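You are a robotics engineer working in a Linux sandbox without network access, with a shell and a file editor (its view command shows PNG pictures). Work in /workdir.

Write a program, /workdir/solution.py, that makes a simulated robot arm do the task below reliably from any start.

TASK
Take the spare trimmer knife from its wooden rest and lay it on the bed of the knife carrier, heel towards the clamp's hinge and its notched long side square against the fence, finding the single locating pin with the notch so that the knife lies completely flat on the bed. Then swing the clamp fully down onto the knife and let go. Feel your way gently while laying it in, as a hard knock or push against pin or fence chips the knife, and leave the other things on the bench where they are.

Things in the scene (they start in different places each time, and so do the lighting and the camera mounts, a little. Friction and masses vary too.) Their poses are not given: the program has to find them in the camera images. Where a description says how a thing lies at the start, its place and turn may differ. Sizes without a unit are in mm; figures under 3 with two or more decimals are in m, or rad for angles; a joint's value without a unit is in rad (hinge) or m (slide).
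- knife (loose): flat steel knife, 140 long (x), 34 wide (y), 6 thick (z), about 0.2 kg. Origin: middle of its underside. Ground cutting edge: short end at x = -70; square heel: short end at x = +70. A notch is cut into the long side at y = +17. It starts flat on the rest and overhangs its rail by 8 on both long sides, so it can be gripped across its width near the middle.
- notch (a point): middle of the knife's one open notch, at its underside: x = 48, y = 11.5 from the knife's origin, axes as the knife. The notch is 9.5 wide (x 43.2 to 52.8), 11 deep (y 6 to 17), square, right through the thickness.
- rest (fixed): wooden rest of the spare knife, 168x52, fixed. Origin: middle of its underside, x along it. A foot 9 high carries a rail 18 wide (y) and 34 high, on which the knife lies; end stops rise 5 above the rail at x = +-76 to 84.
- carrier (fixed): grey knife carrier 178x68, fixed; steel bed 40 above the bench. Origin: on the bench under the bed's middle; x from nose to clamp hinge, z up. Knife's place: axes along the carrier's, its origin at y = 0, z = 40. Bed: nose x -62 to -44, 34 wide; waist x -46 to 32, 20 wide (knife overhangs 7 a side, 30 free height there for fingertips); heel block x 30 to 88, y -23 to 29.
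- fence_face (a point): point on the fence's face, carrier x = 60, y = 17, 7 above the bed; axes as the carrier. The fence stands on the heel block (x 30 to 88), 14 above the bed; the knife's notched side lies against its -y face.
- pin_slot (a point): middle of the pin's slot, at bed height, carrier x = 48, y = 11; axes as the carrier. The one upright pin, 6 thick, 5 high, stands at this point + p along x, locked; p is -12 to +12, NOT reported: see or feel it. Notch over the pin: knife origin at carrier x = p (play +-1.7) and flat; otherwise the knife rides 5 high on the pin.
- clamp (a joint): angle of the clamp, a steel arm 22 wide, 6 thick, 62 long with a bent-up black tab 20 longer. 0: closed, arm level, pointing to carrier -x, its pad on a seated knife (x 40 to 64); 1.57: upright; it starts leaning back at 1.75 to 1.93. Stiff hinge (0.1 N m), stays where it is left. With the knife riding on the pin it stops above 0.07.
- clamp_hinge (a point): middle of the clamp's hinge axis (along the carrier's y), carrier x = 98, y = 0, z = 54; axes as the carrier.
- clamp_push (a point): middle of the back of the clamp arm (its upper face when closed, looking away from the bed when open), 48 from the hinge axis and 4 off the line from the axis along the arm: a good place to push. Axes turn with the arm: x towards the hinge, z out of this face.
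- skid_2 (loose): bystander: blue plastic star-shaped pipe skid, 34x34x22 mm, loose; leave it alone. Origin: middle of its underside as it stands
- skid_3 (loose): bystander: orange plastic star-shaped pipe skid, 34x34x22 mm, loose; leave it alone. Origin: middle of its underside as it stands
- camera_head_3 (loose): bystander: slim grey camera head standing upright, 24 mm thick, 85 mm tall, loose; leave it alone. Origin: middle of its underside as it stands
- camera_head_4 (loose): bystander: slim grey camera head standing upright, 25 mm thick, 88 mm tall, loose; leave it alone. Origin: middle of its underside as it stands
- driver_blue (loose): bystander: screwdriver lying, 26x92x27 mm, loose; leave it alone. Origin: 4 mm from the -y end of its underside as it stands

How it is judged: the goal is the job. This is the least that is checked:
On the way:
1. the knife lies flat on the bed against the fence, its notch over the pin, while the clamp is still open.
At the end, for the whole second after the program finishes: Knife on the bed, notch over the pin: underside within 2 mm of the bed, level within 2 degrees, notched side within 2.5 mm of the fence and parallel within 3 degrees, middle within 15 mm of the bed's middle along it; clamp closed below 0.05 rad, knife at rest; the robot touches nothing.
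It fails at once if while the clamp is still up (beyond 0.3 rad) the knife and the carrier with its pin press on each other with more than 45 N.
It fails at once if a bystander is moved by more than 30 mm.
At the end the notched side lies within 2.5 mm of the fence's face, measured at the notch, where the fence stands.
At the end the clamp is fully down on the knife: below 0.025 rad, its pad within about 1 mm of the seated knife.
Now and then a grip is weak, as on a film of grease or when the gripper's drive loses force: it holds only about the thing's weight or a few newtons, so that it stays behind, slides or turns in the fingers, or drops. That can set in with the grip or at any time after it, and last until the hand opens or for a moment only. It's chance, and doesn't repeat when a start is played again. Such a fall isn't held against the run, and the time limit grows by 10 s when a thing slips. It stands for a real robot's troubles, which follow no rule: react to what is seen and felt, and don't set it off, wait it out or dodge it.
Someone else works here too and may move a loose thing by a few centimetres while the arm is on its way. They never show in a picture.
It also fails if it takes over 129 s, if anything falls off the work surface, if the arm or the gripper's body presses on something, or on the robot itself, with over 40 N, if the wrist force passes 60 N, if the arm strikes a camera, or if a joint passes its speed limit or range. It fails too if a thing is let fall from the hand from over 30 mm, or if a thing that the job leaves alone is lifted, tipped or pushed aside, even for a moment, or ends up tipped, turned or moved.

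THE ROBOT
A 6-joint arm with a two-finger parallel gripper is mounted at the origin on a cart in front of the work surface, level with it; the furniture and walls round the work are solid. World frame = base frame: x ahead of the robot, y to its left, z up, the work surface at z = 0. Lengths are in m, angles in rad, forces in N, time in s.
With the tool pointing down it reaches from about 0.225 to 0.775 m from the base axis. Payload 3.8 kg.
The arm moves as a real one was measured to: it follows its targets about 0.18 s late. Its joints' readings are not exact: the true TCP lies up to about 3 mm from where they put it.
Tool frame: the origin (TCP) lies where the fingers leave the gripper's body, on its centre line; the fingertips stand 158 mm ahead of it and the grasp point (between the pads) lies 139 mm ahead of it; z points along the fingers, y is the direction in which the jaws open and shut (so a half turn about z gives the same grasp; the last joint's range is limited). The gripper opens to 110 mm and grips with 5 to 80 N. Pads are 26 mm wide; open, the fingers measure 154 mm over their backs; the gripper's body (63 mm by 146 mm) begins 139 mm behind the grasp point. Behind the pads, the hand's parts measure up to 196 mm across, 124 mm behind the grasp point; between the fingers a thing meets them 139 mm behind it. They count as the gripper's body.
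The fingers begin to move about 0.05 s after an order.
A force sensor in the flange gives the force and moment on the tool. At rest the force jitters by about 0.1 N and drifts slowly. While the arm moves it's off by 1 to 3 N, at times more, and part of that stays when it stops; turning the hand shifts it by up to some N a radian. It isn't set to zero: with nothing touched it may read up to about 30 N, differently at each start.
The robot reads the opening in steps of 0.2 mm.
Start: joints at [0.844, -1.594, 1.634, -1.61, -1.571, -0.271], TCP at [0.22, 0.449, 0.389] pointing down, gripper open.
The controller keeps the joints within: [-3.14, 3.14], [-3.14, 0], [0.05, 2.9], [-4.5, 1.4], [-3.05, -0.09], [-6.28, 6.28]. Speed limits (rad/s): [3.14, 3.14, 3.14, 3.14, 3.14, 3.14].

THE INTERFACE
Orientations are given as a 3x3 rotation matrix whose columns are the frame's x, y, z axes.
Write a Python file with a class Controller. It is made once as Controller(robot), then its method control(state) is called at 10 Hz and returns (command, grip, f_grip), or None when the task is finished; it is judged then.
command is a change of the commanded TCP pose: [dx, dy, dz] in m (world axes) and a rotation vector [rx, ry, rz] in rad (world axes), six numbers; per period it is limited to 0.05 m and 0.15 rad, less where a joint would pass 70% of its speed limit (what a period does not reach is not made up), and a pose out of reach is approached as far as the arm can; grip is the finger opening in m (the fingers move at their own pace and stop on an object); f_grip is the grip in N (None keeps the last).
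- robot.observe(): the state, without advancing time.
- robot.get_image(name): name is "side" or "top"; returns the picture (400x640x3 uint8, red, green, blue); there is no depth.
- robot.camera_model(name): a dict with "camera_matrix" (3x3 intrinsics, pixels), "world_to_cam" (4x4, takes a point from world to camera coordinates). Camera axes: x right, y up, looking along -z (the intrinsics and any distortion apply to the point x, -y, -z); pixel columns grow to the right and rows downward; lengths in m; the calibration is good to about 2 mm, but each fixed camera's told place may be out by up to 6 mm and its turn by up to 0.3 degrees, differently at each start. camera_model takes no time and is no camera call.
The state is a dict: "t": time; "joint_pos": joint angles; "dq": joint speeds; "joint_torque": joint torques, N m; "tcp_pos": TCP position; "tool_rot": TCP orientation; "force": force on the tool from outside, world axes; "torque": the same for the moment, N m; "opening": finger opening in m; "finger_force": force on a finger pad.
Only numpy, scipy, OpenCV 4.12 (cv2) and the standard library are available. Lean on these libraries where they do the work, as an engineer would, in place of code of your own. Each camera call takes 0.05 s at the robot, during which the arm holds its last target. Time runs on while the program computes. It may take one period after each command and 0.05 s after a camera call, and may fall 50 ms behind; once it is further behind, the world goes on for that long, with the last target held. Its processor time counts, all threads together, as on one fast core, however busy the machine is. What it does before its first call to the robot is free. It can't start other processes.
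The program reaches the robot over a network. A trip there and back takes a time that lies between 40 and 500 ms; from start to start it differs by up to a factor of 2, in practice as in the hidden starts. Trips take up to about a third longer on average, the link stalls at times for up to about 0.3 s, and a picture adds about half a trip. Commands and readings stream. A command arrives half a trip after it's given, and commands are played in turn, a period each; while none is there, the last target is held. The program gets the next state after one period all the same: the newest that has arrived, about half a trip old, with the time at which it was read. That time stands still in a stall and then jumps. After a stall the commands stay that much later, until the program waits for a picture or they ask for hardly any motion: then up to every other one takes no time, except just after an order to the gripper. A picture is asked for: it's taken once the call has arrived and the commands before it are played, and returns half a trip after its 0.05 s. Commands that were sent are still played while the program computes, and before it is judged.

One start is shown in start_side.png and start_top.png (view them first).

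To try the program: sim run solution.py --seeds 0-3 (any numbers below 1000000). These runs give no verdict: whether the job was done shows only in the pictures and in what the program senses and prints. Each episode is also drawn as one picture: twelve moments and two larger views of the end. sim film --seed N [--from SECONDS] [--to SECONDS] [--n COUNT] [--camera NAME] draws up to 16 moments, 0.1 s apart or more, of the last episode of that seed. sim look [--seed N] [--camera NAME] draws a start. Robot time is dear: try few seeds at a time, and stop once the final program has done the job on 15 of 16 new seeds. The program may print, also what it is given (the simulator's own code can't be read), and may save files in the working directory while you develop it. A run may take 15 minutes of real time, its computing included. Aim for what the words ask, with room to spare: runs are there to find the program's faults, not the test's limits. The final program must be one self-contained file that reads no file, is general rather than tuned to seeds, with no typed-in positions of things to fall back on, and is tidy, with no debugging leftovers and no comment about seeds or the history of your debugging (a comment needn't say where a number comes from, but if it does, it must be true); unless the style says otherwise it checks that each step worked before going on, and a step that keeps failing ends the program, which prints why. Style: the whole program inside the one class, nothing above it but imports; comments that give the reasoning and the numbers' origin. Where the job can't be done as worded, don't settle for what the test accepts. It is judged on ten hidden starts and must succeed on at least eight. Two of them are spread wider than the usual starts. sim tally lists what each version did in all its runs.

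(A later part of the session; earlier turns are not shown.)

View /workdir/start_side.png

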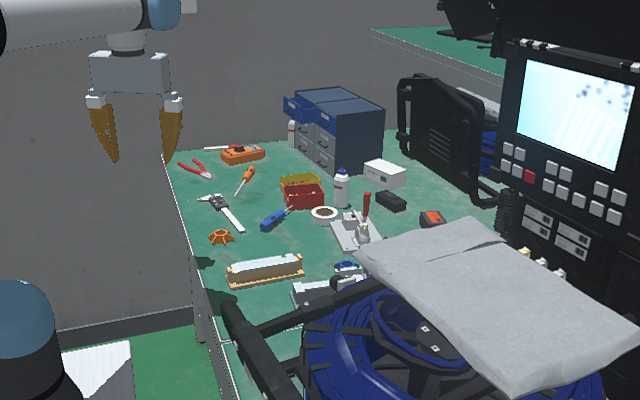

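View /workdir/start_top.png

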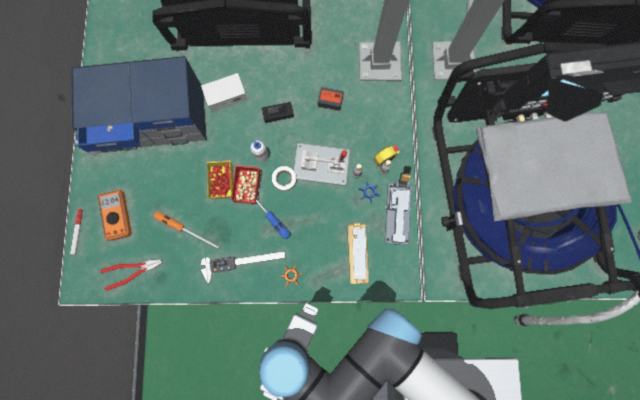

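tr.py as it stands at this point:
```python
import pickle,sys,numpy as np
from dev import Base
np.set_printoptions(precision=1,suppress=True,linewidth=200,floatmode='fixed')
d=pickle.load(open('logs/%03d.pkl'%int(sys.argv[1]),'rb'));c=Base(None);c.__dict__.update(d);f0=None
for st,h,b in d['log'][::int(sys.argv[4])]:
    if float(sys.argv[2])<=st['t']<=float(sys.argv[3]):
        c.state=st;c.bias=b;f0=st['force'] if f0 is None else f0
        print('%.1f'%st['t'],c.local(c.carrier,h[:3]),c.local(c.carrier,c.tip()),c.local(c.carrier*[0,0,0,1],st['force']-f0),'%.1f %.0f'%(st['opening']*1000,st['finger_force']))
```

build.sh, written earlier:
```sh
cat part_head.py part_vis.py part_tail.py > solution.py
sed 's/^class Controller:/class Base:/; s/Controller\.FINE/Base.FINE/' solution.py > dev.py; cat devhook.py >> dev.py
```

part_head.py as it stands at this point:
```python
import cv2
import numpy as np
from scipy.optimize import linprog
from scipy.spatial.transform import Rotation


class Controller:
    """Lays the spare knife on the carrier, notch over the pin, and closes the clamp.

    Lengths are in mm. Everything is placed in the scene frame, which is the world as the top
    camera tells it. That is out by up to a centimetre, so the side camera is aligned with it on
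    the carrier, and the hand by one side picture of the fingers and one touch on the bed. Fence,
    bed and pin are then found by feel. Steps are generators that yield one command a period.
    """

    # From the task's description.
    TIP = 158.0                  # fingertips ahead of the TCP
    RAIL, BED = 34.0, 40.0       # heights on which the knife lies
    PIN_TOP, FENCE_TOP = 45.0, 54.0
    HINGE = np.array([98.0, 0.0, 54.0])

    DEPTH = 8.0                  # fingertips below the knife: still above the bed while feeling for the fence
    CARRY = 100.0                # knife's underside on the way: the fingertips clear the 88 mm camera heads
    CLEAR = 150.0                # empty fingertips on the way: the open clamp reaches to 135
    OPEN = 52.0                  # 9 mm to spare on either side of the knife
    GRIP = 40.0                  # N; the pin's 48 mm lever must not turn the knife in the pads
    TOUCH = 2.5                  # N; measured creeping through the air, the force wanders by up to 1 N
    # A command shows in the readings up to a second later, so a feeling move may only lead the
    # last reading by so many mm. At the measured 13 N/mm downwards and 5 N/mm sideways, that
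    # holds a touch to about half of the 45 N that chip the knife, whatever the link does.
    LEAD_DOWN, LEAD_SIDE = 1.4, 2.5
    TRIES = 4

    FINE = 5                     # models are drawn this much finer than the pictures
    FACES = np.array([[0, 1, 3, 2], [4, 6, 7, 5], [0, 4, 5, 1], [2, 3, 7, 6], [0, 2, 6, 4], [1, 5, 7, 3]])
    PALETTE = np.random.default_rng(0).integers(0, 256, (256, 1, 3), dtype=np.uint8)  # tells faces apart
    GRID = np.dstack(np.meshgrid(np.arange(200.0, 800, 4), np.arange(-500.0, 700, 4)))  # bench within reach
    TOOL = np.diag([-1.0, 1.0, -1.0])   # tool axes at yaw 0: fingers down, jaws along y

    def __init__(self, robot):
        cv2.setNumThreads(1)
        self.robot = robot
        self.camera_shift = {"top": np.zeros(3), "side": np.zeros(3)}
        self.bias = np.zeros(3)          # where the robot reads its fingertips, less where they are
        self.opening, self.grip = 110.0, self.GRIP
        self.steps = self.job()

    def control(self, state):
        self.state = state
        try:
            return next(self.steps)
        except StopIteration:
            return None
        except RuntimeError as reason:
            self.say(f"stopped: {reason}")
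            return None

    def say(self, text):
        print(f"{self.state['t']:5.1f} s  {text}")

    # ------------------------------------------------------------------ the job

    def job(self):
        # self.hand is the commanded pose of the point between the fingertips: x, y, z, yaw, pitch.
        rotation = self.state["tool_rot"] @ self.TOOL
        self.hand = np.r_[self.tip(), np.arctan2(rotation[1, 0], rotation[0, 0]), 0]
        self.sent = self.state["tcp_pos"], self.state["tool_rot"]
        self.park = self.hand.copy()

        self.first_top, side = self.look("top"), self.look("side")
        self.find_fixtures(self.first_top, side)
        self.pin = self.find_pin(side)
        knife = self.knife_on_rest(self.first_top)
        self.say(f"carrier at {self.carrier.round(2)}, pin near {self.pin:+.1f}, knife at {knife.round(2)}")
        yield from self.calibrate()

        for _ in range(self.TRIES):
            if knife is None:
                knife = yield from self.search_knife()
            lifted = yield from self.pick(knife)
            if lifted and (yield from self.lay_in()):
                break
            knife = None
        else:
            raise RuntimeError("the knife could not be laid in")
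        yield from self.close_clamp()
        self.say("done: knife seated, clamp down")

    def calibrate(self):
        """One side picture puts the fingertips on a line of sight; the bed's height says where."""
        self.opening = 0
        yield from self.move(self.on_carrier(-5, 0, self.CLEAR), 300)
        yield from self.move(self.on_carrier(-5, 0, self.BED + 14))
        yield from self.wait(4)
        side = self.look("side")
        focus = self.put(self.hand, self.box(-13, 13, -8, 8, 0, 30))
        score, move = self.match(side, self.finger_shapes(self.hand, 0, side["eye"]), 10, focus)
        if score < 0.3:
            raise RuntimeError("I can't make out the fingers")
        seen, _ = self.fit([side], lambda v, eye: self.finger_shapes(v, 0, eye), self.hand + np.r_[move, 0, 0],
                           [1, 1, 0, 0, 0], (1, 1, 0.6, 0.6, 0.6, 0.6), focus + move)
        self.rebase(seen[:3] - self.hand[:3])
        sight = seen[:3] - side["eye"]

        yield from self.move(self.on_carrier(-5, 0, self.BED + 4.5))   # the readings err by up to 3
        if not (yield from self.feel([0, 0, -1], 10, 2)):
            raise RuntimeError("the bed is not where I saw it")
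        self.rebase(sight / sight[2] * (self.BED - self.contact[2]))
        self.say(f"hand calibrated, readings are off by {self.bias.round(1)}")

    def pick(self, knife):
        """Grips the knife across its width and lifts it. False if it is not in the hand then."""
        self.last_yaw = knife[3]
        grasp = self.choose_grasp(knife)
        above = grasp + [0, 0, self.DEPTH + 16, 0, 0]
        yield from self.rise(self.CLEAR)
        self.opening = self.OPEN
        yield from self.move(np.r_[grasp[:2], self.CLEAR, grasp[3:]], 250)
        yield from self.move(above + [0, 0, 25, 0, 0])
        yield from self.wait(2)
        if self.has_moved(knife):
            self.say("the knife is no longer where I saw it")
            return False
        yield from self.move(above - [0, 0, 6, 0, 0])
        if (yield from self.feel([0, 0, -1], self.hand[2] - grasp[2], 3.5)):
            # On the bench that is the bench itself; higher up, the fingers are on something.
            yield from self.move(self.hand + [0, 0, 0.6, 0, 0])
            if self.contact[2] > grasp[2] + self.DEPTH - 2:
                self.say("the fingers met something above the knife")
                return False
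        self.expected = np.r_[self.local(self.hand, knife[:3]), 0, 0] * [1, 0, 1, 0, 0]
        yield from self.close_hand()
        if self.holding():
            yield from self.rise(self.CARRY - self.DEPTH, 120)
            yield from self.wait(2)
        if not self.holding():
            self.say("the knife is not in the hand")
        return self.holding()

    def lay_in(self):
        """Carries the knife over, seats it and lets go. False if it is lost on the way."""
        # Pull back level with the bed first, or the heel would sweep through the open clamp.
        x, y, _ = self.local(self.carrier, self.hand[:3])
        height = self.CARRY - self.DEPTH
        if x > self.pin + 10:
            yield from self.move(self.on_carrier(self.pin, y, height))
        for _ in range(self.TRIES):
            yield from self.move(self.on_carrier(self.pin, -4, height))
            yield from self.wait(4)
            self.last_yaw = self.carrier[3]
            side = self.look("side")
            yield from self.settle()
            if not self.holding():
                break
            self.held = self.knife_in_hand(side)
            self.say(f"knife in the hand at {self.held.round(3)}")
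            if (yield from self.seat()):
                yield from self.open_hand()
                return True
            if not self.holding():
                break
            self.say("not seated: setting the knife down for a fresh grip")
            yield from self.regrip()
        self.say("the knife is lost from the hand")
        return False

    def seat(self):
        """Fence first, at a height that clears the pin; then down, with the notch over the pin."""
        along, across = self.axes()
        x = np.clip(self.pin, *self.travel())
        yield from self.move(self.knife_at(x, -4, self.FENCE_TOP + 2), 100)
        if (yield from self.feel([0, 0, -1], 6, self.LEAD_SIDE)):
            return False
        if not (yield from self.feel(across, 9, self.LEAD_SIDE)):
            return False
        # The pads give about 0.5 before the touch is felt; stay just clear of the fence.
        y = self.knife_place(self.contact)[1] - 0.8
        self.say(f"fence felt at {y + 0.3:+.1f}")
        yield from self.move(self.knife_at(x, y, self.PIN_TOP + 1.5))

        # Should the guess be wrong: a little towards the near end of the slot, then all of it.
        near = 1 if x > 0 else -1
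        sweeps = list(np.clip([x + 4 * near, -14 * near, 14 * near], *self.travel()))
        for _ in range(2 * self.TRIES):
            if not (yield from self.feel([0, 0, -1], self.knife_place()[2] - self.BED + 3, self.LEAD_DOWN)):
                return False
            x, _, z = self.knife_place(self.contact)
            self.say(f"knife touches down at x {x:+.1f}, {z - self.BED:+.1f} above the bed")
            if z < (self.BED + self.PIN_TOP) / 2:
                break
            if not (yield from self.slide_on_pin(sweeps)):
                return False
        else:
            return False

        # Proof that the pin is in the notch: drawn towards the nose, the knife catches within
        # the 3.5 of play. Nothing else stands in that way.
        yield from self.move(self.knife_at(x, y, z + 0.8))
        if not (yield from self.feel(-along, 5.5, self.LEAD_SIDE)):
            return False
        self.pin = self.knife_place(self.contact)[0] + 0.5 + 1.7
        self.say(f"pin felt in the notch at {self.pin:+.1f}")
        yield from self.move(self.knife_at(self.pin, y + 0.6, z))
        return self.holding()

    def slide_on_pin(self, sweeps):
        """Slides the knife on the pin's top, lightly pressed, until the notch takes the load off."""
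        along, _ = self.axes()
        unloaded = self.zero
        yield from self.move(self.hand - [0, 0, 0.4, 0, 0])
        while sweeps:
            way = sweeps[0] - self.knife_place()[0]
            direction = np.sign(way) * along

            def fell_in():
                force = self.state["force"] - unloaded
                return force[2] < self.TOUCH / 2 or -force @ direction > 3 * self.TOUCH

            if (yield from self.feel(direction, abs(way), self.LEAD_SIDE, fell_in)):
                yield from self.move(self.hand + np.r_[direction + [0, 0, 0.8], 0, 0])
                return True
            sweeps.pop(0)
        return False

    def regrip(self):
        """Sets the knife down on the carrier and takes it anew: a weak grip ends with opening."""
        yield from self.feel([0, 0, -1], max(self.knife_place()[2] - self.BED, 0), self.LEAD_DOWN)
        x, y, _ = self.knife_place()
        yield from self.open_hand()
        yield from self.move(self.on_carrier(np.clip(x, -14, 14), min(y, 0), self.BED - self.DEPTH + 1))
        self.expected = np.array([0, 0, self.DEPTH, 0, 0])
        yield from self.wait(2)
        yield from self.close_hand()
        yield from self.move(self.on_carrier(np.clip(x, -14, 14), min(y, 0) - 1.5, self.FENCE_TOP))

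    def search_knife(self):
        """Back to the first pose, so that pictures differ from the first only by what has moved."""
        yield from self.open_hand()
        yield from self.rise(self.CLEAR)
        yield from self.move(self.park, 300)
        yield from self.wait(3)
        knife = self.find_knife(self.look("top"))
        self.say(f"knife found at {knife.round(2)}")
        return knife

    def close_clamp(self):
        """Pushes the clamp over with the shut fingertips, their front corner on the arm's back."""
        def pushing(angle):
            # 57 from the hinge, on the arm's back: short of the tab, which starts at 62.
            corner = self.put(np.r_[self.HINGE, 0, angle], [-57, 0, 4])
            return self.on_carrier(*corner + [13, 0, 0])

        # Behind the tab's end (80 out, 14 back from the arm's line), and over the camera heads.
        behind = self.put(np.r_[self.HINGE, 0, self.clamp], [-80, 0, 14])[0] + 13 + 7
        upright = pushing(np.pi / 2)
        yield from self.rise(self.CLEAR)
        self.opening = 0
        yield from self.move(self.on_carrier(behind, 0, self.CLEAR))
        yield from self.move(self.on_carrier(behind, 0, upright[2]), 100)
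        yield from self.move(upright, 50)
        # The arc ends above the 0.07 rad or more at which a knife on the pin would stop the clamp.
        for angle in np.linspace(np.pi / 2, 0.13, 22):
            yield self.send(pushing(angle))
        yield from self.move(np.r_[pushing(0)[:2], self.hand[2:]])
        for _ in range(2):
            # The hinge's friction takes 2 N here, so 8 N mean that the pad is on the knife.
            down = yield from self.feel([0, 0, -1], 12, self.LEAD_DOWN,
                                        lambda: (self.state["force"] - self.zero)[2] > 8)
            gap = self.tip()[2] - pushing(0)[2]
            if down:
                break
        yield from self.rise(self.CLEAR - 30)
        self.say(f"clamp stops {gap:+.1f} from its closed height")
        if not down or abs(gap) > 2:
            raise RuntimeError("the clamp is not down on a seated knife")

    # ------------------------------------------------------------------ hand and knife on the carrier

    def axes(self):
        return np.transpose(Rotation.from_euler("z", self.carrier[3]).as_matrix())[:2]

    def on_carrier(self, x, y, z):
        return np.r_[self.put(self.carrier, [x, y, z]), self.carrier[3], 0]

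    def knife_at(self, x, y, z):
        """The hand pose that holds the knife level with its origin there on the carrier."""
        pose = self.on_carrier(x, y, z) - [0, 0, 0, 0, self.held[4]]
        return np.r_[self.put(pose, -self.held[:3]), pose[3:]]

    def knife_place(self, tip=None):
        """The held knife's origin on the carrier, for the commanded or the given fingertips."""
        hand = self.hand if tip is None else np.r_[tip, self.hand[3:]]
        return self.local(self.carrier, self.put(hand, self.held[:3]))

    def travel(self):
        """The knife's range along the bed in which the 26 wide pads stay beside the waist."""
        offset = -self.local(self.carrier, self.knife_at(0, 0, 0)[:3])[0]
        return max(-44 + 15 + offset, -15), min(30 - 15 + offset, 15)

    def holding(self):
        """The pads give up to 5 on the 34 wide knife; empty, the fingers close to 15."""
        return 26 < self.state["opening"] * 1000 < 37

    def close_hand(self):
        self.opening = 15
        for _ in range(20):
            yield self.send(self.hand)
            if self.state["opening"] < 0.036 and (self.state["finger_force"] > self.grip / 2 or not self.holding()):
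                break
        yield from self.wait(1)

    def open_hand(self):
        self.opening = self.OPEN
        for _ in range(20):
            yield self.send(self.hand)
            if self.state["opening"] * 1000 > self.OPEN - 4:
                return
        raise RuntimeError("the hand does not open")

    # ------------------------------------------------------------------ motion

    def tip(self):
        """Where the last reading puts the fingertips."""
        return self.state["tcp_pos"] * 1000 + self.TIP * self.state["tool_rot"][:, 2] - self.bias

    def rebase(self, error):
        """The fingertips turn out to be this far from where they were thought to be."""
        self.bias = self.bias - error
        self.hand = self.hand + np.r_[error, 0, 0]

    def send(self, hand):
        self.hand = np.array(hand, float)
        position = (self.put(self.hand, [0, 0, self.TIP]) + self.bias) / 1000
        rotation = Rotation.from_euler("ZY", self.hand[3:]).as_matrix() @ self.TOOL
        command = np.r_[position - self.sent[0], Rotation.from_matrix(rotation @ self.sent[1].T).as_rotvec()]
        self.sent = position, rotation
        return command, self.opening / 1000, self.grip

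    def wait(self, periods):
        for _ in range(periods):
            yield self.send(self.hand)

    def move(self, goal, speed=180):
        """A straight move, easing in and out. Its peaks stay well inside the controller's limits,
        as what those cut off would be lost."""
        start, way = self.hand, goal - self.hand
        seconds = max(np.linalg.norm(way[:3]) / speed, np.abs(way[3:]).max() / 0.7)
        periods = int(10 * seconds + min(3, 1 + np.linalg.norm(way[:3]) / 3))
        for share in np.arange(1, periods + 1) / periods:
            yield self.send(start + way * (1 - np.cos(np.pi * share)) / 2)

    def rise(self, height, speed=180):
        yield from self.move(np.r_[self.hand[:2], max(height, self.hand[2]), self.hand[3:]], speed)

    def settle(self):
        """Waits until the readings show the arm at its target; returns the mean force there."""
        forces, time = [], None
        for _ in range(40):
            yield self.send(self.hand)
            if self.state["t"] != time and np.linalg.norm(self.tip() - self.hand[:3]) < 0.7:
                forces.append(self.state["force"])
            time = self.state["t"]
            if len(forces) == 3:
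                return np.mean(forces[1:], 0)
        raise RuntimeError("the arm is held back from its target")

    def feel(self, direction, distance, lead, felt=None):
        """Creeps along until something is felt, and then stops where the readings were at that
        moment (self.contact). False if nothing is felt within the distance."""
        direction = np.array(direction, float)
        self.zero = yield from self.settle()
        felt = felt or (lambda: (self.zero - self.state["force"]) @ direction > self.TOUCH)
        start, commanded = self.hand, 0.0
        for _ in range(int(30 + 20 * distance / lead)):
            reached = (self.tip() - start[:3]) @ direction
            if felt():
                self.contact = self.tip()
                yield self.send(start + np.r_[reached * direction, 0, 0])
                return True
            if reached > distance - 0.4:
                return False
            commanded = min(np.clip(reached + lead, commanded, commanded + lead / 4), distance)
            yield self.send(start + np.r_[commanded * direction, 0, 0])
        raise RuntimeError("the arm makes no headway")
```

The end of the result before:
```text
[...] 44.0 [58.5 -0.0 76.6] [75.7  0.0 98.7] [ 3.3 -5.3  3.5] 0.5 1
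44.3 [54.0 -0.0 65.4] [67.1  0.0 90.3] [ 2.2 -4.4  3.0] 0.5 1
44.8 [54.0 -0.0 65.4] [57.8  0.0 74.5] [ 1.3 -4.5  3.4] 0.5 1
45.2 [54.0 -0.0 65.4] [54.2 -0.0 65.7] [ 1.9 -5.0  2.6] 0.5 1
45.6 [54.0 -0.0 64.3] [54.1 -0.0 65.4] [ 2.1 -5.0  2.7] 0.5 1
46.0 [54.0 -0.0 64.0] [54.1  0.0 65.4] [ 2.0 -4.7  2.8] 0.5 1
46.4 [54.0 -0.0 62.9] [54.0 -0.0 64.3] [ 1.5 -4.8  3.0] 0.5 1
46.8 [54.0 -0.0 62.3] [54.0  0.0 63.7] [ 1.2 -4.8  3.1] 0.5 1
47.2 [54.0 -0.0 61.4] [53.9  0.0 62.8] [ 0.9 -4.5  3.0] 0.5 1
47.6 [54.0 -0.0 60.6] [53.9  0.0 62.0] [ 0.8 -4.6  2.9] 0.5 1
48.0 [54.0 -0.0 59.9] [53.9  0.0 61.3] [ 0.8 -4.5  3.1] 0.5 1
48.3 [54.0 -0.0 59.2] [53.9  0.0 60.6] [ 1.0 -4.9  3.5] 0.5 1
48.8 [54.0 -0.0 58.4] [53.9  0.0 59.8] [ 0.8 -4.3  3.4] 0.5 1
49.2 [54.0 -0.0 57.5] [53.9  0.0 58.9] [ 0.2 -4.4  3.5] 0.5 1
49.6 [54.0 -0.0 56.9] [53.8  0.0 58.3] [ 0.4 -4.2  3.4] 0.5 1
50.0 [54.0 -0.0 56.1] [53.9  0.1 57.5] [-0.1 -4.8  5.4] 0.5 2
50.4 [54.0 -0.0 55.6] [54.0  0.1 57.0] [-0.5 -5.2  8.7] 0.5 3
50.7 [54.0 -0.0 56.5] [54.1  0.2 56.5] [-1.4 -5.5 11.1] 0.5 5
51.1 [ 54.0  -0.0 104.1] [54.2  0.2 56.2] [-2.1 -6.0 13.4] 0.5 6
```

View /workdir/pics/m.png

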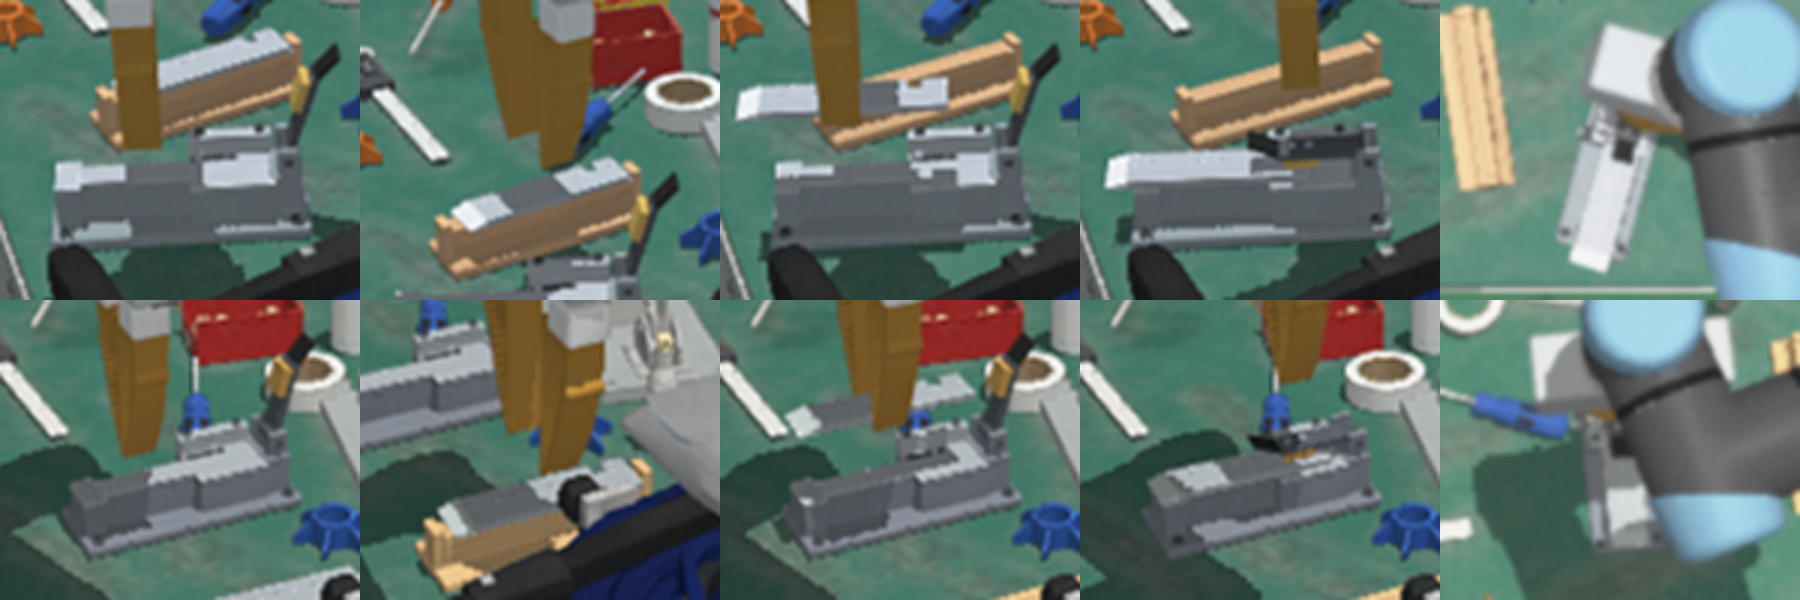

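```bash
cd /workdir; python3 tr.py 1 16 21 2; echo; python3 tr.py 0 17 22 3; echo;  python3 tr.py 0 30 42 2; python3 tr.py 1 30.4 39 1
```

```text
16.0 [ 41.4 145.3  37.7] [ 41.4 145.3  41.0] [0.0 0.0 0.0] 52.0 0
16.2 [ 41.4 145.3  37.0] [ 41.4 145.3  40.5] [-0.2 -0.0 -0.1] 52.0 0
16.4 [ 41.4 145.3  36.8] [ 41.4 145.3  40.3] [-0.6 -0.4 -0.1] 52.0 0
16.7 [ 41.4 145.3  35.0] [ 41.4 145.3  38.5] [-0.3  0.1 -0.0] 52.0 0
16.9 [ 41.4 145.3  33.8] [ 41.3 145.3  37.3] [ 0.0 -0.0 -0.1] 52.0 0
17.0 [ 41.4 145.3  33.5] [ 41.4 145.3  37.0] [ 0.0 -0.4  0.1] 52.0 0
17.3 [ 41.4 145.3  32.3] [ 41.4 145.3  35.8] [ 0.1 -0.3 -0.2] 52.0 0
17.4 [ 41.4 145.3  31.1] [ 41.4 145.3  34.6] [-0.2 -0.7 -0.3] 52.0 0
17.7 [ 41.4 145.3  30.3] [ 41.4 145.3  33.8] [-0.5 -0.8 -0.5] 52.0 0
17.9 [ 41.4 145.3  29.5] [ 41.4 145.3  33.0] [-0.3 -0.2 -0.3] 52.0 0
18.0 [ 41.4 145.3  28.6] [ 41.4 145.3  32.1] [-0.2  0.1  0.1] 52.0 0
18.3 [ 41.4 145.3  27.3] [ 41.4 145.3  30.8] [-0.2 -0.4 -0.1] 52.0 0
18.4 [ 41.4 145.3  26.8] [ 41.4 145.3  30.3] [-0.1 -0.3  0.1] 52.0 0
18.6 [ 41.4 145.3  26.0] [ 41.4 145.3  29.3] [-0.2 -0.0 -0.3] 52.0 0
18.9 [ 41.4 145.3  26.0] [ 41.4 145.3  28.0] [-0.1  0.1 -0.1] 52.0 0
19.0 [ 41.4 145.3  26.0] [ 41.4 145.3  27.3] [ 0.2 -0.6 -0.2] 52.0 0
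19.3 [ 41.4 145.3  26.0] [ 41.3 145.3  26.3] [-0.2 -0.0 -0.3] 52.0 0
19.5 [ 41.4 145.3  26.0] [ 41.4 145.3  26.0] [-0.2 -0.2 -0.5] 52.0 0
19.6 [ 41.4 145.3  26.0] [ 41.4 145.3  26.0] [-0.1 -0.0 -0.1] 52.0 0
19.9 [ 41.4 145.3  26.0] [ 41.4 145.3  26.0] [-0.8  0.7 -0.0] 31.0 40
20.1 [ 41.4 145.3  35.7] [ 41.4 145.3  26.0] [ 0.0 -0.1 -0.3] 28.3 31
20.3 [ 41.4 145.3  59.0] [ 41.4 145.3  26.0] [-0.1  0.1 -0.3] 28.8 29
20.4 [ 41.4 145.3  82.3] [ 41.4 145.3  26.0] [-0.1  0.0 -0.2] 28.8 29
20.7 [ 41.4 145.3  92.0] [ 41.2 145.1  30.0] [ 0.1  0.1 -3.4] 28.8 29
20.8 [ 41.4 145.3  92.0] [ 41.2 145.2  43.9] [-0.2 -0.3 -2.7] 28.8 29

17.0 [  38.1 -186.0   35.6] [  38.1 -186.0   39.1] [0.0 0.0 0.0] 52.0 0
17.3 [  38.1 -186.0   33.9] [  38.1 -186.0   37.4] [ 0.2  0.2 -0.5] 52.0 0
17.6 [  38.1 -186.0   32.9] [  38.1 -186.0   36.4] [ 0.1  0.0 -0.3] 52.0 0
17.9 [  38.1 -186.0   31.4] [  38.1 -186.0   34.9] [ 0.4  0.4 -0.0] 52.0 0
18.2 [  38.1 -186.0   30.2] [  38.1 -186.0   33.7] [ 0.4 -0.0  0.1] 52.0 0
18.6 [  38.1 -186.0   29.1] [  38.1 -186.0   32.6] [-0.1 -0.1  0.1] 52.0 0
18.8 [  38.1 -186.0   27.9] [  38.1 -186.0   31.4] [ 0.3 -0.2 -0.4] 52.0 0
19.2 [  38.1 -186.0   26.6] [  38.1 -186.0   30.1] [ 0.1 -0.4 -0.2] 52.0 0
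19.5 [  38.1 -186.0   26.0] [  38.1 -186.0   28.7] [ 0.4 -0.4 -0.2] 52.0 0
19.8 [  38.1 -186.0   26.0] [  38.1 -186.0   27.2] [ 0.1 -0.3 -0.6] 52.0 0
20.0 [  38.1 -186.0   26.0] [  38.1 -186.0   26.3] [ 0.1 -0.2 -0.3] 52.0 0
20.3 [  38.1 -186.0   26.0] [  38.1 -186.0   26.0] [ 0.2  0.0 -0.4] 52.0 0
20.7 [  38.1 -186.0   26.0] [  38.1 -186.0   26.0] [ 0.1 -0.3 -0.4] 52.0 0
20.9 [  38.1 -186.0   28.5] [  38.1 -186.0   26.0] [ 0.2 -0.5 -0.4] 31.0 40
21.3 [  38.1 -186.0   59.0] [  38.1 -186.0   26.0] [ 0.3 -0.4 -0.4] 31.0 40
21.6 [  38.1 -186.0   89.5] [  37.9 -186.0   26.4] [ 0.3 -0.5 -3.0] 31.0 40
21.8 [  38.1 -186.0   92.0] [  37.9 -186.0   41.5] [ 0.5  0.0 -3.0] 31.0 40

30.2 [ 6.4 -0.9 42.0] [ 6.2 -3.3 41.8] [0.0 0.0 0.0] 31.0 40
30.4 [ 6.4  0.4 42.0] [ 6.2 -2.0 41.8] [ 0.4  0.2 -0.2] 31.0 40
30.6 [ 6.4  0.8 42.0] [ 6.2 -1.7 41.8] [0.5 0.0 0.1] 31.0 40
30.8 [ 6.4  0.9 42.0] [ 6.2 -1.6 41.8] [ 0.3  0.1 -0.1] 31.0 40
31.0 [ 6.4  1.3 42.0] [ 6.2 -1.2 41.8] [ 0.5 -0.6 -0.2] 31.0 40
31.1 [ 6.4  2.1 42.0] [ 6.2 -0.4 41.8] [-0.0 -0.5 -0.4] 31.0 40
31.4 [ 6.4  3.2 42.0] [ 6.2  0.7 41.8] [ 0.1 -1.0 -0.1] 31.0 40
31.5 [ 6.4  3.3 42.0] [ 6.2  0.8 41.8] [ 0.1 -0.7 -0.3] 31.0 40
31.8 [ 6.4  1.3 42.0] [ 6.2  1.3 41.7] [-0.4 -2.7  0.1] 31.0 40
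32.0 [ 6.4  0.5 38.5] [ 6.2  1.5 41.7] [-0.9 -6.4  0.4] 31.0 40
32.2 [ 6.4  0.5 38.5] [ 6.2  1.7 41.6] [ -1.7 -10.5   1.0] 31.0 40
32.4 [ 6.4  0.5 38.5] [ 6.2  1.7 41.6] [ -1.3 -10.3   0.8] 31.0 40
32.6 [ 6.4  0.5 38.5] [ 6.3  1.1 40.6] [-0.1 -1.1  0.1] 31.0 40
32.7 [ 6.4  0.5 38.5] [ 6.2  0.6 39.0] [-0.1 -0.7  0.2] 31.0 40
32.9 [ 6.4  0.5 38.1] [ 6.2  0.5 38.5] [ 0.2 -0.2  0.0] 31.0 40
33.2 [ 6.4  0.5 37.4] [ 6.2  0.4 38.3] [-0.0 -0.4  0.3] 31.0 40
33.4 [ 6.4  0.5 36.9] [ 6.2  0.4 38.3] [-0.1 -0.5  0.4] 31.0 40
33.5 [ 6.4  0.5 36.9] [ 6.2  0.4 38.3] [-0.1 -0.1  0.3] 31.0 40
33.8 [ 6.4  0.5 36.5] [ 6.2  0.4 37.9] [ 0.1 -0.4  0.1] 31.0 40
34.0 [ 6.4  0.5 35.9] [ 6.2  0.4 37.3] [ 0.2 -0.7 -0.2] 31.0 40
34.1 [ 6.4  0.5 35.5] [ 6.2  0.4 36.9] [ 0.1 -0.5  0.3] 31.0 40
34.4 [ 6.4  0.5 35.3] [ 6.2  0.4 36.7] [-0.2 -0.4  0.7] 31.0 40
34.5 [ 6.4  0.5 35.1] [ 6.3  0.4 36.5] [-0.0 -0.6  1.0] 31.0 40
34.8 [ 6.4  0.5 34.5] [ 6.3  0.4 35.8] [-0.2 -0.6  1.7] 31.0 40
35.0 [ 6.4  0.5 34.0] [ 6.5  0.4 35.4] [ 2.1 -0.7  0.2] 31.0 40
35.2 [ 6.4  0.5 33.8] [ 6.5  0.4 35.2] [ 2.0 -0.4  0.6] 31.0 40
35.4 [ 6.4  0.5 33.5] [ 6.5  0.4 34.9] [ 1.8 -0.4  0.5] 31.0 40
35.6 [ 6.4  0.5 33.1] [ 6.5  0.4 34.5] [ 1.9 -0.6  0.5] 31.0 40
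35.7 [ 6.4  0.5 32.8] [ 6.6  0.4 34.2] [ 2.2 -0.3  0.7] 31.0 40
36.0 [ 6.4  0.5 32.4] [ 6.6  0.4 33.8] [ 1.9 -0.5  0.8] 31.0 40
36.2 [ 6.4  0.5 32.0] [ 6.6  0.4 33.4] [ 2.2 -0.6  0.5] 31.0 40
36.4 [ 6.4  0.5 31.7] [ 6.6  0.4 33.1] [ 2.1 -0.5  0.7] 31.0 40
36.6 [ 6.4  0.5 31.4] [ 6.6  0.4 32.8] [ 2.2 -0.7  0.4] 31.0 40
36.7 [ 6.4  0.5 31.1] [ 6.6  0.4 32.5] [ 2.3 -0.7  0.6] 31.0 40
37.0 [ 6.4  0.5 30.7] [ 6.6  0.4 32.1] [ 2.2 -0.8  0.9] 31.0 40
37.2 [ 6.6  0.5 32.8] [ 6.7  0.4 31.9] [ 0.9 -1.4  4.9] 31.0 40
37.3 [ 6.6  0.5 32.8] [ 6.7  0.4 31.9] [-0.2 -1.4  7.3] 31.0 40
37.6 [ 6.6  0.5 32.8] [ 6.8  0.5 31.8] [-1.3 -1.6 11.4] 31.0 40
37.8 [ 6.6  0.5 32.8] [ 6.9  0.6 31.9] [ 0.4 -0.8  8.6] 31.0 40
38.0 [ 6.6  0.5 32.8] [ 6.6  0.4 32.3] [ 1.8 -0.1 -0.3] 31.0 40
38.1 [ 6.0  0.5 32.8] [ 6.7  0.4 32.6] [ 1.8 -0.2 -0.1] 31.0 40
38.4 [ 4.8  0.5 32.8] [ 6.7  0.4 32.6] [ 2.0 -0.2 -0.4] 31.0 40
38.6 [ 4.2  0.5 32.8] [ 6.7  0.4 32.6] [ 2.0 -0.2 -0.4] 31.0 40
38.8 [ 4.2  0.5 32.8] [ 6.7  0.4 32.6] [ 2.2 -0.3 -0.3] 31.0 40
38.9 [ 4.1  0.5 32.8] [ 6.6  0.4 32.7] [ 2.6  0.0 -0.8] 31.0 40
39.2 [ 6.1  0.5 32.8] [ 6.1  0.4 33.1] [10.5  0.9 -1.0] 31.0 40
39.4 [ 8.3  1.1 32.0] [ 5.9  0.4 33.3] [13.3  1.2 -1.9] 31.0 40
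39.6 [ 8.3  1.1 32.0] [ 5.9  0.4 33.4] [13.5  1.4 -2.0] 31.0 40
39.8 [ 8.3  1.1 32.0] [ 5.9  0.3 33.4] [12.5  1.3 -1.8] 31.0 40
40.0 [ 8.3  1.1 32.0] [ 6.8  0.6 32.4] [-0.2 -0.5  2.0] 37.9 0
40.2 [ 8.3  1.1 45.8] [ 8.0  1.0 32.0] [-0.0 -0.2  2.4] 51.6 0
40.3 [ 8.3  1.1 80.7] [ 8.2  1.0 32.0] [-0.2 -0.3  2.3] 52.0 0
40.6 [  8.3   1.1 120.5] [ 8.3  1.1 32.0] [-0.3 -0.4  2.2] 52.0 0
40.8 [  8.3   1.1 146.4] [ 8.2  1.0 33.2] [0.4 0.2 1.3] 52.0 0
41.0 [ 11.3   1.0 150.0] [ 8.2  1.0 46.7] [-0.0 -0.2  2.1] 52.0 0
41.2 [ 34.3   0.9 150.0] [ 8.6  1.1 81.8] [ 0.5 -0.8  1.4] 52.0 0
41.4 [ 73.0   0.6 150.0] [  8.8   1.2 120.3] [-0.6 -0.3  3.6] 52.0 0
41.5 [115.1   0.3 150.0] [  8.7   1.2 138.1] [-0.6 -0.8  3.7] 52.0 0
41.8 [147.2   0.1 150.0] [ 10.7   1.1 148.9] [-0.5 -0.1  2.4] 8.2 0
30.5 [-13.0   3.4  42.0] [-13.1   0.9  41.9] [0.0 0.0 0.0] 28.8 29
30.6 [-13.0   3.6  42.0] [-13.1   1.1  41.9] [ 0.1 -0.3  0.1] 28.8 29
30.7 [-13.0   3.9  42.0] [-13.1   1.4  41.9] [-0.1  0.0  0.2] 28.8 29
30.8 [-13.0   4.3  42.0] [-13.1   1.8  41.9] [-0.1  0.0  0.2] 28.8 29
30.9 [-13.0   4.6  42.0] [-13.1   2.1  41.9] [-0.3 -0.2  0.6] 28.8 29
31.0 [-13.0   5.0  42.0] [-13.1   2.5  41.8] [-0.3 -1.4  0.5] 28.8 29
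31.1 [-13.0   5.0  42.0] [-13.1   2.8  41.8] [-0.4 -2.0  0.1] 28.8 29
31.2 [-13.0   5.0  42.0] [-13.1   3.0  41.8] [-0.5 -2.1  0.3] 28.8 29
31.3 [-13.0   5.0  42.0] [-13.1   3.3  41.8] [-0.1 -2.0  0.1] 28.8 29
31.4 [-13.0   3.4  42.0] [-13.1   3.4  41.8] [-0.4 -2.5 -0.0] 28.8 29
31.4 [-13.0   3.0  40.2] [-13.1   3.6  41.8] [-0.3 -2.7  0.3] 28.8 29
31.6 [-13.0   2.6  38.5] [-13.1   3.9  41.8] [-0.5 -3.0  0.3] 28.8 29
31.6 [-13.0   2.6  38.5] [-13.1   4.2  41.7] [-0.5 -3.4  0.3] 28.8 29
31.7 [-13.0   2.6  38.5] [-13.1   4.4  41.7] [-0.6 -3.3  0.3] 28.8 29
31.8 [-13.0   2.6  38.5] [-13.1   4.5  41.7] [-0.4 -3.4  0.4] 28.8 29
32.0 [-13.0   2.6  38.5] [-13.1   4.2  41.7] [-0.2 -2.0  0.1] 28.8 29
32.1 [-13.0   2.6  38.5] [-13.0   3.7  41.5] [-0.0 -0.7  0.3] 28.8 29
32.2 [-13.0   2.6  38.5] [-13.0   3.4  40.8] [-0.4 -0.2  0.9] 28.8 29
32.3 [-13.0   2.6  38.5] [-13.1   2.9  39.5] [-0.2 -0.1  0.2] 28.8 29
32.4 [-13.0   2.6  38.5] [-13.1   2.6  38.7] [-0.4  0.6  0.3] 28.8 29
32.5 [-13.0   2.6  38.5] [-13.1   2.6  38.5] [-0.3  0.3  0.4] 28.8 29
32.6 [-13.0   2.6  38.1] [-13.1   2.6  38.4] [-0.2  0.1  0.2] 28.8 29
32.7 [-13.0   2.6  37.8] [-13.1   2.6  38.4] [-0.5 -0.0  0.3] 28.8 29
32.8 [-13.0   2.6  37.5] [-13.1   2.6  38.4] [-0.4 -0.0  0.4] 28.8 29
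32.9 [-13.0   2.6  37.1] [-13.1   2.6  38.4] [-0.1  0.2  0.4] 28.8 29
33.0 [-13.0   2.6  37.0] [-13.1   2.6  38.4] [-0.2  0.1  0.2] 28.8 29
33.1 [-13.0   2.6  36.9] [-13.1   2.6  38.3] [-0.2  0.3  0.4] 28.8 29
33.2 [-13.0   2.6  36.7] [-13.1   2.6  38.1] [-0.0  0.4  0.4] 28.8 29
33.3 [-13.0   2.6  36.4] [-13.1   2.6  37.8] [-0.0  0.3  0.3] 28.8 29
33.4 [-13.0   2.6  36.1] [-13.1   2.6  37.5] [-0.1  0.5  0.4] 28.8 29
33.5 [-13.0   2.6  35.8] [-13.1   2.6  37.2] [-0.1  0.5  0.4] 28.8 29
33.6 [-13.0   2.6  35.7] [-13.1   2.6  37.1] [-0.0  0.2  0.3] 28.8 29
33.7 [-13.0   2.6  35.5] [-13.1   2.6  36.9] [-0.2  0.2  0.1] 28.8 29
33.8 [-13.0   2.6  35.3] [-13.1   2.5  36.7] [0.1 0.3 0.3] 28.8 29
33.9 [-13.0   2.6  35.1] [-13.1   2.6  36.5] [0.0 0.1 0.5] 28.8 29
34.0 [-13.0   2.6  34.9] [-13.1   2.6  36.3] [-0.0 -0.0  0.4] 28.8 29
34.1 [-13.0   2.6  34.7] [-13.1   2.6  36.1] [-0.3  0.2  0.4] 28.8 29
34.1 [-13.0   2.6  34.5] [-13.1   2.6  35.9] [-0.2  0.1  0.4] 28.8 29
34.3 [-13.0   2.6  34.2] [-13.1   2.6  35.5] [-0.3  0.2  0.4] 28.8 29
34.4 [-13.0   2.6  34.1] [-13.1   2.6  35.5] [0.2 0.3 0.4] 28.8 29
34.4 [-13.0   2.6  34.0] [-13.1   2.6  35.4] [-0.1  0.0  0.3] 28.8 29
34.6 [-13.0   2.6  33.7] [-13.1   2.6  35.0] [-0.1  0.0  0.5] 28.8 29
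34.7 [-13.0   2.6  33.4] [-13.1   2.6  34.8] [-0.2  0.3  0.8] 28.8 29
34.8 [-13.0   2.6  33.2] [-13.1   2.6  34.6] [0.1 0.3 0.7] 28.8 29
34.9 [-13.0   2.6  33.0] [-13.1   2.5  34.4] [-0.2  0.4  0.6] 28.8 29
35.0 [-13.0   2.6  32.8] [-13.1   2.6  34.2] [0.1 0.1 0.3] 28.8 29
35.1 [-13.0   2.6  32.6] [-13.1   2.6  34.0] [0.3 0.2 0.3] 28.8 29
35.2 [-13.0   2.6  32.4] [-13.1   2.6  33.8] [-0.2  0.2  0.4] 28.8 29
35.3 [-13.0   2.6  32.2] [-13.1   2.6  33.6] [-0.1 -0.1  0.5] 28.8 29
35.4 [-13.0   2.6  33.4] [-13.0   2.6  33.4] [-0.7 -0.2  2.9] 28.8 29
35.5 [-13.0   2.6  34.2] [-13.0   2.6  33.3] [-0.9 -0.6  3.3] 28.8 29
35.6 [-13.0   2.6  34.2] [-13.0   2.6  33.1] [-0.7 -0.4  3.4] 28.8 29
35.7 [-13.0   2.6  34.2] [-13.0   2.6  32.9] [-0.5 -0.3  3.3] 28.8 29
35.7 [-13.0   2.6  34.2] [-13.0   2.6  32.8] [-0.7 -0.3  3.0] 28.8 29
35.8 [-13.0   2.6  34.2] [-12.9   2.7  32.6] [-0.8 -0.0  3.3] 28.8 29
36.0 [-13.0   2.6  34.2] [-13.0   2.6  32.7] [-0.3 -0.1  0.8] 28.8 29
36.1 [-13.0   2.6  34.2] [-13.1   2.6  33.3] [-0.2  0.0  0.5] 28.8 29
36.2 [-13.0   2.6  34.2] [-13.1   2.6  33.8] [ 0.0 -0.0  0.5] 28.8 29
36.3 [-13.0   2.6  34.2] [-13.1   2.6  34.0] [0.0 0.3 0.1] 28.8 29
36.4 [-13.6   2.6  34.2] [-13.1   2.6  34.0] [0.1 0.3 0.1] 28.8 29
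36.5 [-14.3   2.6  34.2] [-13.1   2.6  34.0] [-0.0  0.2  0.2] 28.8 29
36.6 [-14.9   2.6  34.2] [-13.1   2.6  34.1] [0.0 0.4 0.0] 28.8 29
36.6 [-15.5   2.6  34.2] [-13.1   2.6  34.1] [-0.0  0.4  0.1] 28.8 29
36.7 [-15.6   2.6  34.2] [-13.1   2.6  34.1] [-0.1  0.3  0.3] 28.8 29
36.9 [-15.6   2.6  34.2] [-13.1   2.6  34.1] [-0.1  0.3  0.2] 28.8 29
37.0 [-15.8   2.6  34.2] [-13.3   2.6  34.1] [0.1 0.4 0.1] 28.8 29
37.1 [-16.3   2.6  34.2] [-13.8   2.6  34.1] [0.0 0.3 0.2] 28.8 29
37.2 [-16.7   2.6  34.2] [-14.2   2.6  34.2] [ 2.3 -0.2  0.2] 28.8 29
37.3 [-17.1   2.6  34.2] [-14.6   2.6  34.2] [ 2.3 -0.1  0.3] 28.8 29
37.4 [-17.6   2.6  34.2] [-15.1   2.6  34.3] [ 1.6 -0.9  2.7] 28.8 29
37.5 [-15.2   2.6  34.2] [-15.2   2.6  34.3] [ 2.7 -0.5  2.1] 28.8 29
37.5 [-13.0   3.2  33.4] [-15.2   2.6  34.3] [ 3.0 -0.5  2.1] 28.8 29
37.6 [-13.0   3.2  33.4] [-15.3   2.6  34.4] [ 2.9 -0.4  1.8] 28.7 29
37.8 [-13.0   3.2  33.4] [-15.8   2.6  34.4] [ 2.9 -0.4  2.3] 28.7 29
37.9 [-13.0   3.2  33.4] [-16.2   2.6  34.4] [ 2.8 -0.6  2.8] 28.7 29
38.0 [-13.0   3.2  33.4] [-16.5   2.6  34.4] [ 3.2 -0.6  2.9] 27.4 40
38.1 [-13.0   3.2  33.4] [-16.4   2.6  34.4] [ 0.7 -0.4  3.8] 27.1 40
38.2 [-13.0   3.2  33.4] [-15.5   2.7  34.2] [-1.8 -1.1  6.7] 27.1 40
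38.3 [-13.0   3.2  33.4] [-13.9   3.0  33.7] [0.2 0.4 1.4] 46.5 0
38.4 [-13.0   3.2  36.9] [-13.4   3.2  33.5] [0.2 0.0 1.9] 51.3 0
38.5 [-13.0   3.2  47.0] [-13.1   3.2  33.4] [0.1 0.2 2.0] 52.0 0
38.6 [-13.0   3.2  62.5] [-13.0   3.2  33.4] [-0.1  0.3  2.0] 52.0 0
38.7 [-13.0   3.2  81.6] [-13.0   3.2  33.4] [-0.1  0.5  1.9] 52.0 0
38.8 [-13.0   3.2 101.8] [-13.0   3.2  33.4] [-0.1  0.3  1.8] 52.0 0
38.8 [-13.0   3.2 120.8] [-13.0   3.2  33.4] [-0.1  0.3  1.8] 52.0 0
39.0 [-13.0   3.2 136.4] [-13.1   3.2  34.6] [-0.4  0.3  1.5] 52.0 0
```

```bash
cd /workdir; python3 - <<'E'
s=open('part_head.py').read()
def rep(a,b):
    global s
    assert s.count(a)==1,a
    s=s.replace(a,b)
a=s.index("        self.expected = np.r_[self.local(self.hand, knife[:3])");b=s.index("    def lay_in")
s=s[:a]+'''        grasp = self.hand
        self.expected = np.r_[self.local(grasp, knife[:3]), 0, 0] * [1, 0, 1, 0, 0]
        yield from self.close_hand()
        if self.holding():
            yield from self.rise(self.CARRY - self.DEPTH, 120)
            yield from self.settle()
        if not self.holding():
            self.say("the knife is not in the hand")
            return False
        if self.state["finger_force"] < 0.85 * self.GRIP:
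            self.say("the grip is weak: putting the knife back")
            yield from self.move(grasp + [0, 0, 6, 0, 0], 80)
            yield from self.feel([0, 0, -1], 6, self.LEAD_SIDE)
            return False
        return True

'''+s[b:]
rep('''        # the 3.5 of play. Nothing else stands in that way.
''','''        # the 3.5 of play, and nothing else stands in that way. A weak grip, in which the knife may
        # have turned from the fence, slides before the force gets FIRM.
''')
rep('''self.feel(-along, 5.5, self.LEAD_SIDE)):''','''self.feel(-along, 7, self.LEAD_SIDE, self.FIRM)):''')
rep("[0] + 0.5 + 1.7","[0] + 0.7 + 1.7")
rep('''    # A command shows''','''    FIRM = 8.0                   # N; more than a weak grip holds, or the clamp's hinge (2 N) resists
    # A command shows''')
rep("def feel(self, direction, distance, lead, felt=None):","def feel(self, direction, distance, lead, force=TOUCH, felt=None):")
rep("@ direction > self.TOUCH)","@ direction > force)")
rep("self.LEAD_SIDE, fell_in)","self.LEAD_SIDE, felt=fell_in)")
a=s.index("        for _ in range(2):\n            # The hinge");b=s.index("    # ------------------------------------------------------------------ hand and knife")
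s=s[:a]+'''        down = yield from self.feel([0, 0, -1], 12, self.LEAD_DOWN, self.FIRM)
        gap = self.tip()[2] - pushing(0)[2]
        yield from self.rise(self.CLEAR - 30)
        self.say(f"clamp stops {gap:+.1f} from its closed height")
        # The fingers give about 1 under that force; 0.07 rad would be 4 higher here.
        if not down or not -3 < gap < 1:
            raise RuntimeError("the clamp is not down on a seated knife")

'''+s[b:]
rep('''print(f"{self.state['t']:5.1f} s  {text}")''','''print(f"{self.state['t']:5.1f} s  {text}")''')
rep("        cv2.setNumThreads(1)\n","        cv2.setNumThreads(1)\n        np.set_printoptions(precision=2, suppress=True)\n")
rep("return 26 < self.state","return 24 < self.state")
rep("The pads give up to 5 on the 34 wide knife; empty, the fingers close to 15.","The pads give 3 to 7 on the 34 wide knife; empty, the fingers close to 15.")
open('part_head.py','w').write(s)
E
cat >> devhook.py <<'E'
    def find_pin(s, side):
        p=super().find_pin(side)
        return p if not PINERR else float(np.clip(p+PINERR*(1 if p<0 else -1),-12,12))
PINERR=0
E
sh build.sh; sim run dev.py --seeds 2-7 | grep -v drawn
```

```text
seed 2: ran (51.28 s, 0.77 s of it while the program computed)
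  peaks (forces smoothed over 0.04 s; joint_speed as a share of its limit): {'wrist_N': 18.83, 'joint_speed': 0.36}
  printed:
      0.0 s  carrier at [418.66 182.79   0.    -0.24], pin near +4.5, knife at [465.08 317.12  34.    -0.69]
      9.4 s  hand calibrated, readings are off by [-6.7 -2.9 -2.4]
     12.2 s  DBG moved 0.66 0.66
     22.9 s  DBG inhand 0.52 [-0.24  0.    7.6   0.   -0.01] 0.51 [0. 0. 8. 0. 0.]
     22.9 s  knife in the hand at [-0.24  0.    8.    0.    0.  ]
     29.0 s  fence felt at +0.3
     33.6 s  knife touches down at x +4.5, -0.1 above the bed
     35.8 s  pin felt in the notch at +4.2
     48.6 s  clamp stops -0.4 from its closed height
     48.6 s  done: knife seated, clamp down
    logs/002.pkl
seed 3: ran (54.22 s, 0.58 s of it while the program computed)
  peaks (forces smoothed over 0.04 s; joint_speed as a share of its limit): {'wrist_N': 15.0, 'joint_speed': 0.21}
  printed:
      0.0 s  carrier at [489.77 347.32   0.     0.05], pin near +1.0, knife at [489.01 212.88  34.    -0.07]
      9.7 s  hand calibrated, readings are off by [-2.5  1.7 -2.3]
     12.2 s  DBG moved 0.52 0.52
     23.8 s  DBG inhand 0.36 [-1.52  0.    6.36  0.   -0.01] 0.38 [-0.04  0.    5.42  0.    0.  ]
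     23.8 s  knife in the hand at [-1.52  0.    8.    0.    0.  ]
     30.6 s  fence felt at +2.6
     34.2 s  knife touches down at x +1.0, +1.9 above the bed
     36.7 s  pin felt in the notch at +0.8
     51.3 s  clamp stops -1.4 from its closed height
     51.3 s  done: knife seated, clamp down
    logs/003.pkl
seed 4: ran (51.15 s, 0.82 s of it while the program computed)
  peaks (forces smoothed over 0.04 s; joint_speed as a share of its limit): {'wrist_N': 17.26, 'joint_speed': 0.3}
  printed:
      0.0 s  carrier at [442.92 195.75   0.    -0.25], pin near +6.5, knife at [439.   337.34  34.    -0.51]
      9.8 s  hand calibrated, readings are off by [ 4.4 -5.4 -2.2]
     12.4 s  DBG moved 0.63 0.63
     23.0 s  DBG inhand 0.39 [-1.1   0.    8.59  0.    0.04] 0.45 [-2.04  0.    5.72  0.    0.  ]
     23.0 s  knife in the hand at [-1.1   0.    8.59  0.    0.04]
     29.1 s  fence felt at +1.8
     33.2 s  knife touches down at x +6.5, +1.2 above the bed
     35.4 s  pin felt in the notch at +6.7
     48.5 s  clamp stops -0.6 from its closed height
     48.5 s  done: knife seated, clamp down
    logs/004.pkl
seed 5: ran (56.23 s, 0.73 s of it while the program computed)
  peaks (forces smoothed over 0.04 s; joint_speed as a share of its limit): {'wrist_N': 15.25, 'joint_speed': 0.22}
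  printed:
      0.0 s  carrier at [466.04 408.61   0.    -0.12], pin near +11.5, knife at [458.1  277.58  34.    -0.36]
     10.4 s  hand calibrated, readings are off by [-0.3 -1.9 -2.3]
     13.0 s  DBG moved 0.67 0.67
     25.0 s  DBG inhand 0.41 [ 0.69  0.    7.92  0.   -0.01] 0.40 [0. 0. 8. 0. 0.]
     25.0 s  knife in the hand at [0.69 0.   8.   0.   0.  ]
     31.6 s  fence felt at +1.3
     36.4 s  knife touches down at x +11.5, +0.0 above the bed
     39.0 s  pin felt in the notch at +12.0
     53.2 s  clamp stops -0.5 from its closed height
     53.2 s  done: knife seated, clamp down
    logs/005.pkl
seed 6: ran (60.5 s, 0.74 s of it while the program computed)
  peaks (forces smoothed over 0.04 s; joint_speed as a share of its limit): {'wrist_N': 21.61, 'joint_speed': 0.2}
  printed:
      0.0 s  carrier at [395.17 171.46   0.    -0.07], pin near +12.0, knife at [467.92 255.7   34.    -0.16]
     11.3 s  hand calibrated, readings are off by [-2.9  3.5 -2.4]
     13.8 s  DBG moved 0.60 0.60
     27.2 s  DBG inhand 0.41 [ 0.35  0.    9.65  0.   -0.  ] 0.40 [ 0.11  0.   10.35  0.    0.  ]
     27.2 s  knife in the hand at [0.35 0.   8.   0.   0.  ]
     33.6 s  fence felt at -1.5
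     39.4 s  knife touches down at x +11.9, -0.0 above the bed
     42.3 s  pin felt in the notch at +11.8
     57.1 s  clamp stops -0.5 from its closed height
     57.1 s  done: knife seated, clamp down
    logs/006.pkl
seed 7: ran (62.65 s, 1.07 s of it while the program computed)
  peaks (forces smoothed over 0.04 s; joint_speed as a share of its limit): {'wrist_N': 14.97, 'joint_speed': 0.37}
  printed:
      0.0 s  carrier at [468.76 416.29   0.    -0.16], pin near -0.5, knife at [562.93 219.46  34.     0.36]
     11.7 s  hand calibrated, readings are off by [-4.3 -4.8 -2.6]
     14.6 s  DBG moved 0.51 0.51
     28.4 s  DBG inhand 0.39 [ 0.58  0.    6.01  0.   -0.  ] 0.40 [2.26 0.   5.21 0.   0.  ]
     28.4 s  knife in the hand at [0.58 0.   8.   0.   0.  ]
     36.2 s  fence felt at +3.5
     41.4 s  knife touches down at x -0.5, -0.0 above the bed
     44.5 s  pin felt in the notch at -1.6
     59.2 s  clamp stops -0.1 from its closed height
     59.2 s  done: knife seated, clamp down
    logs/007.pkl
6 run
```

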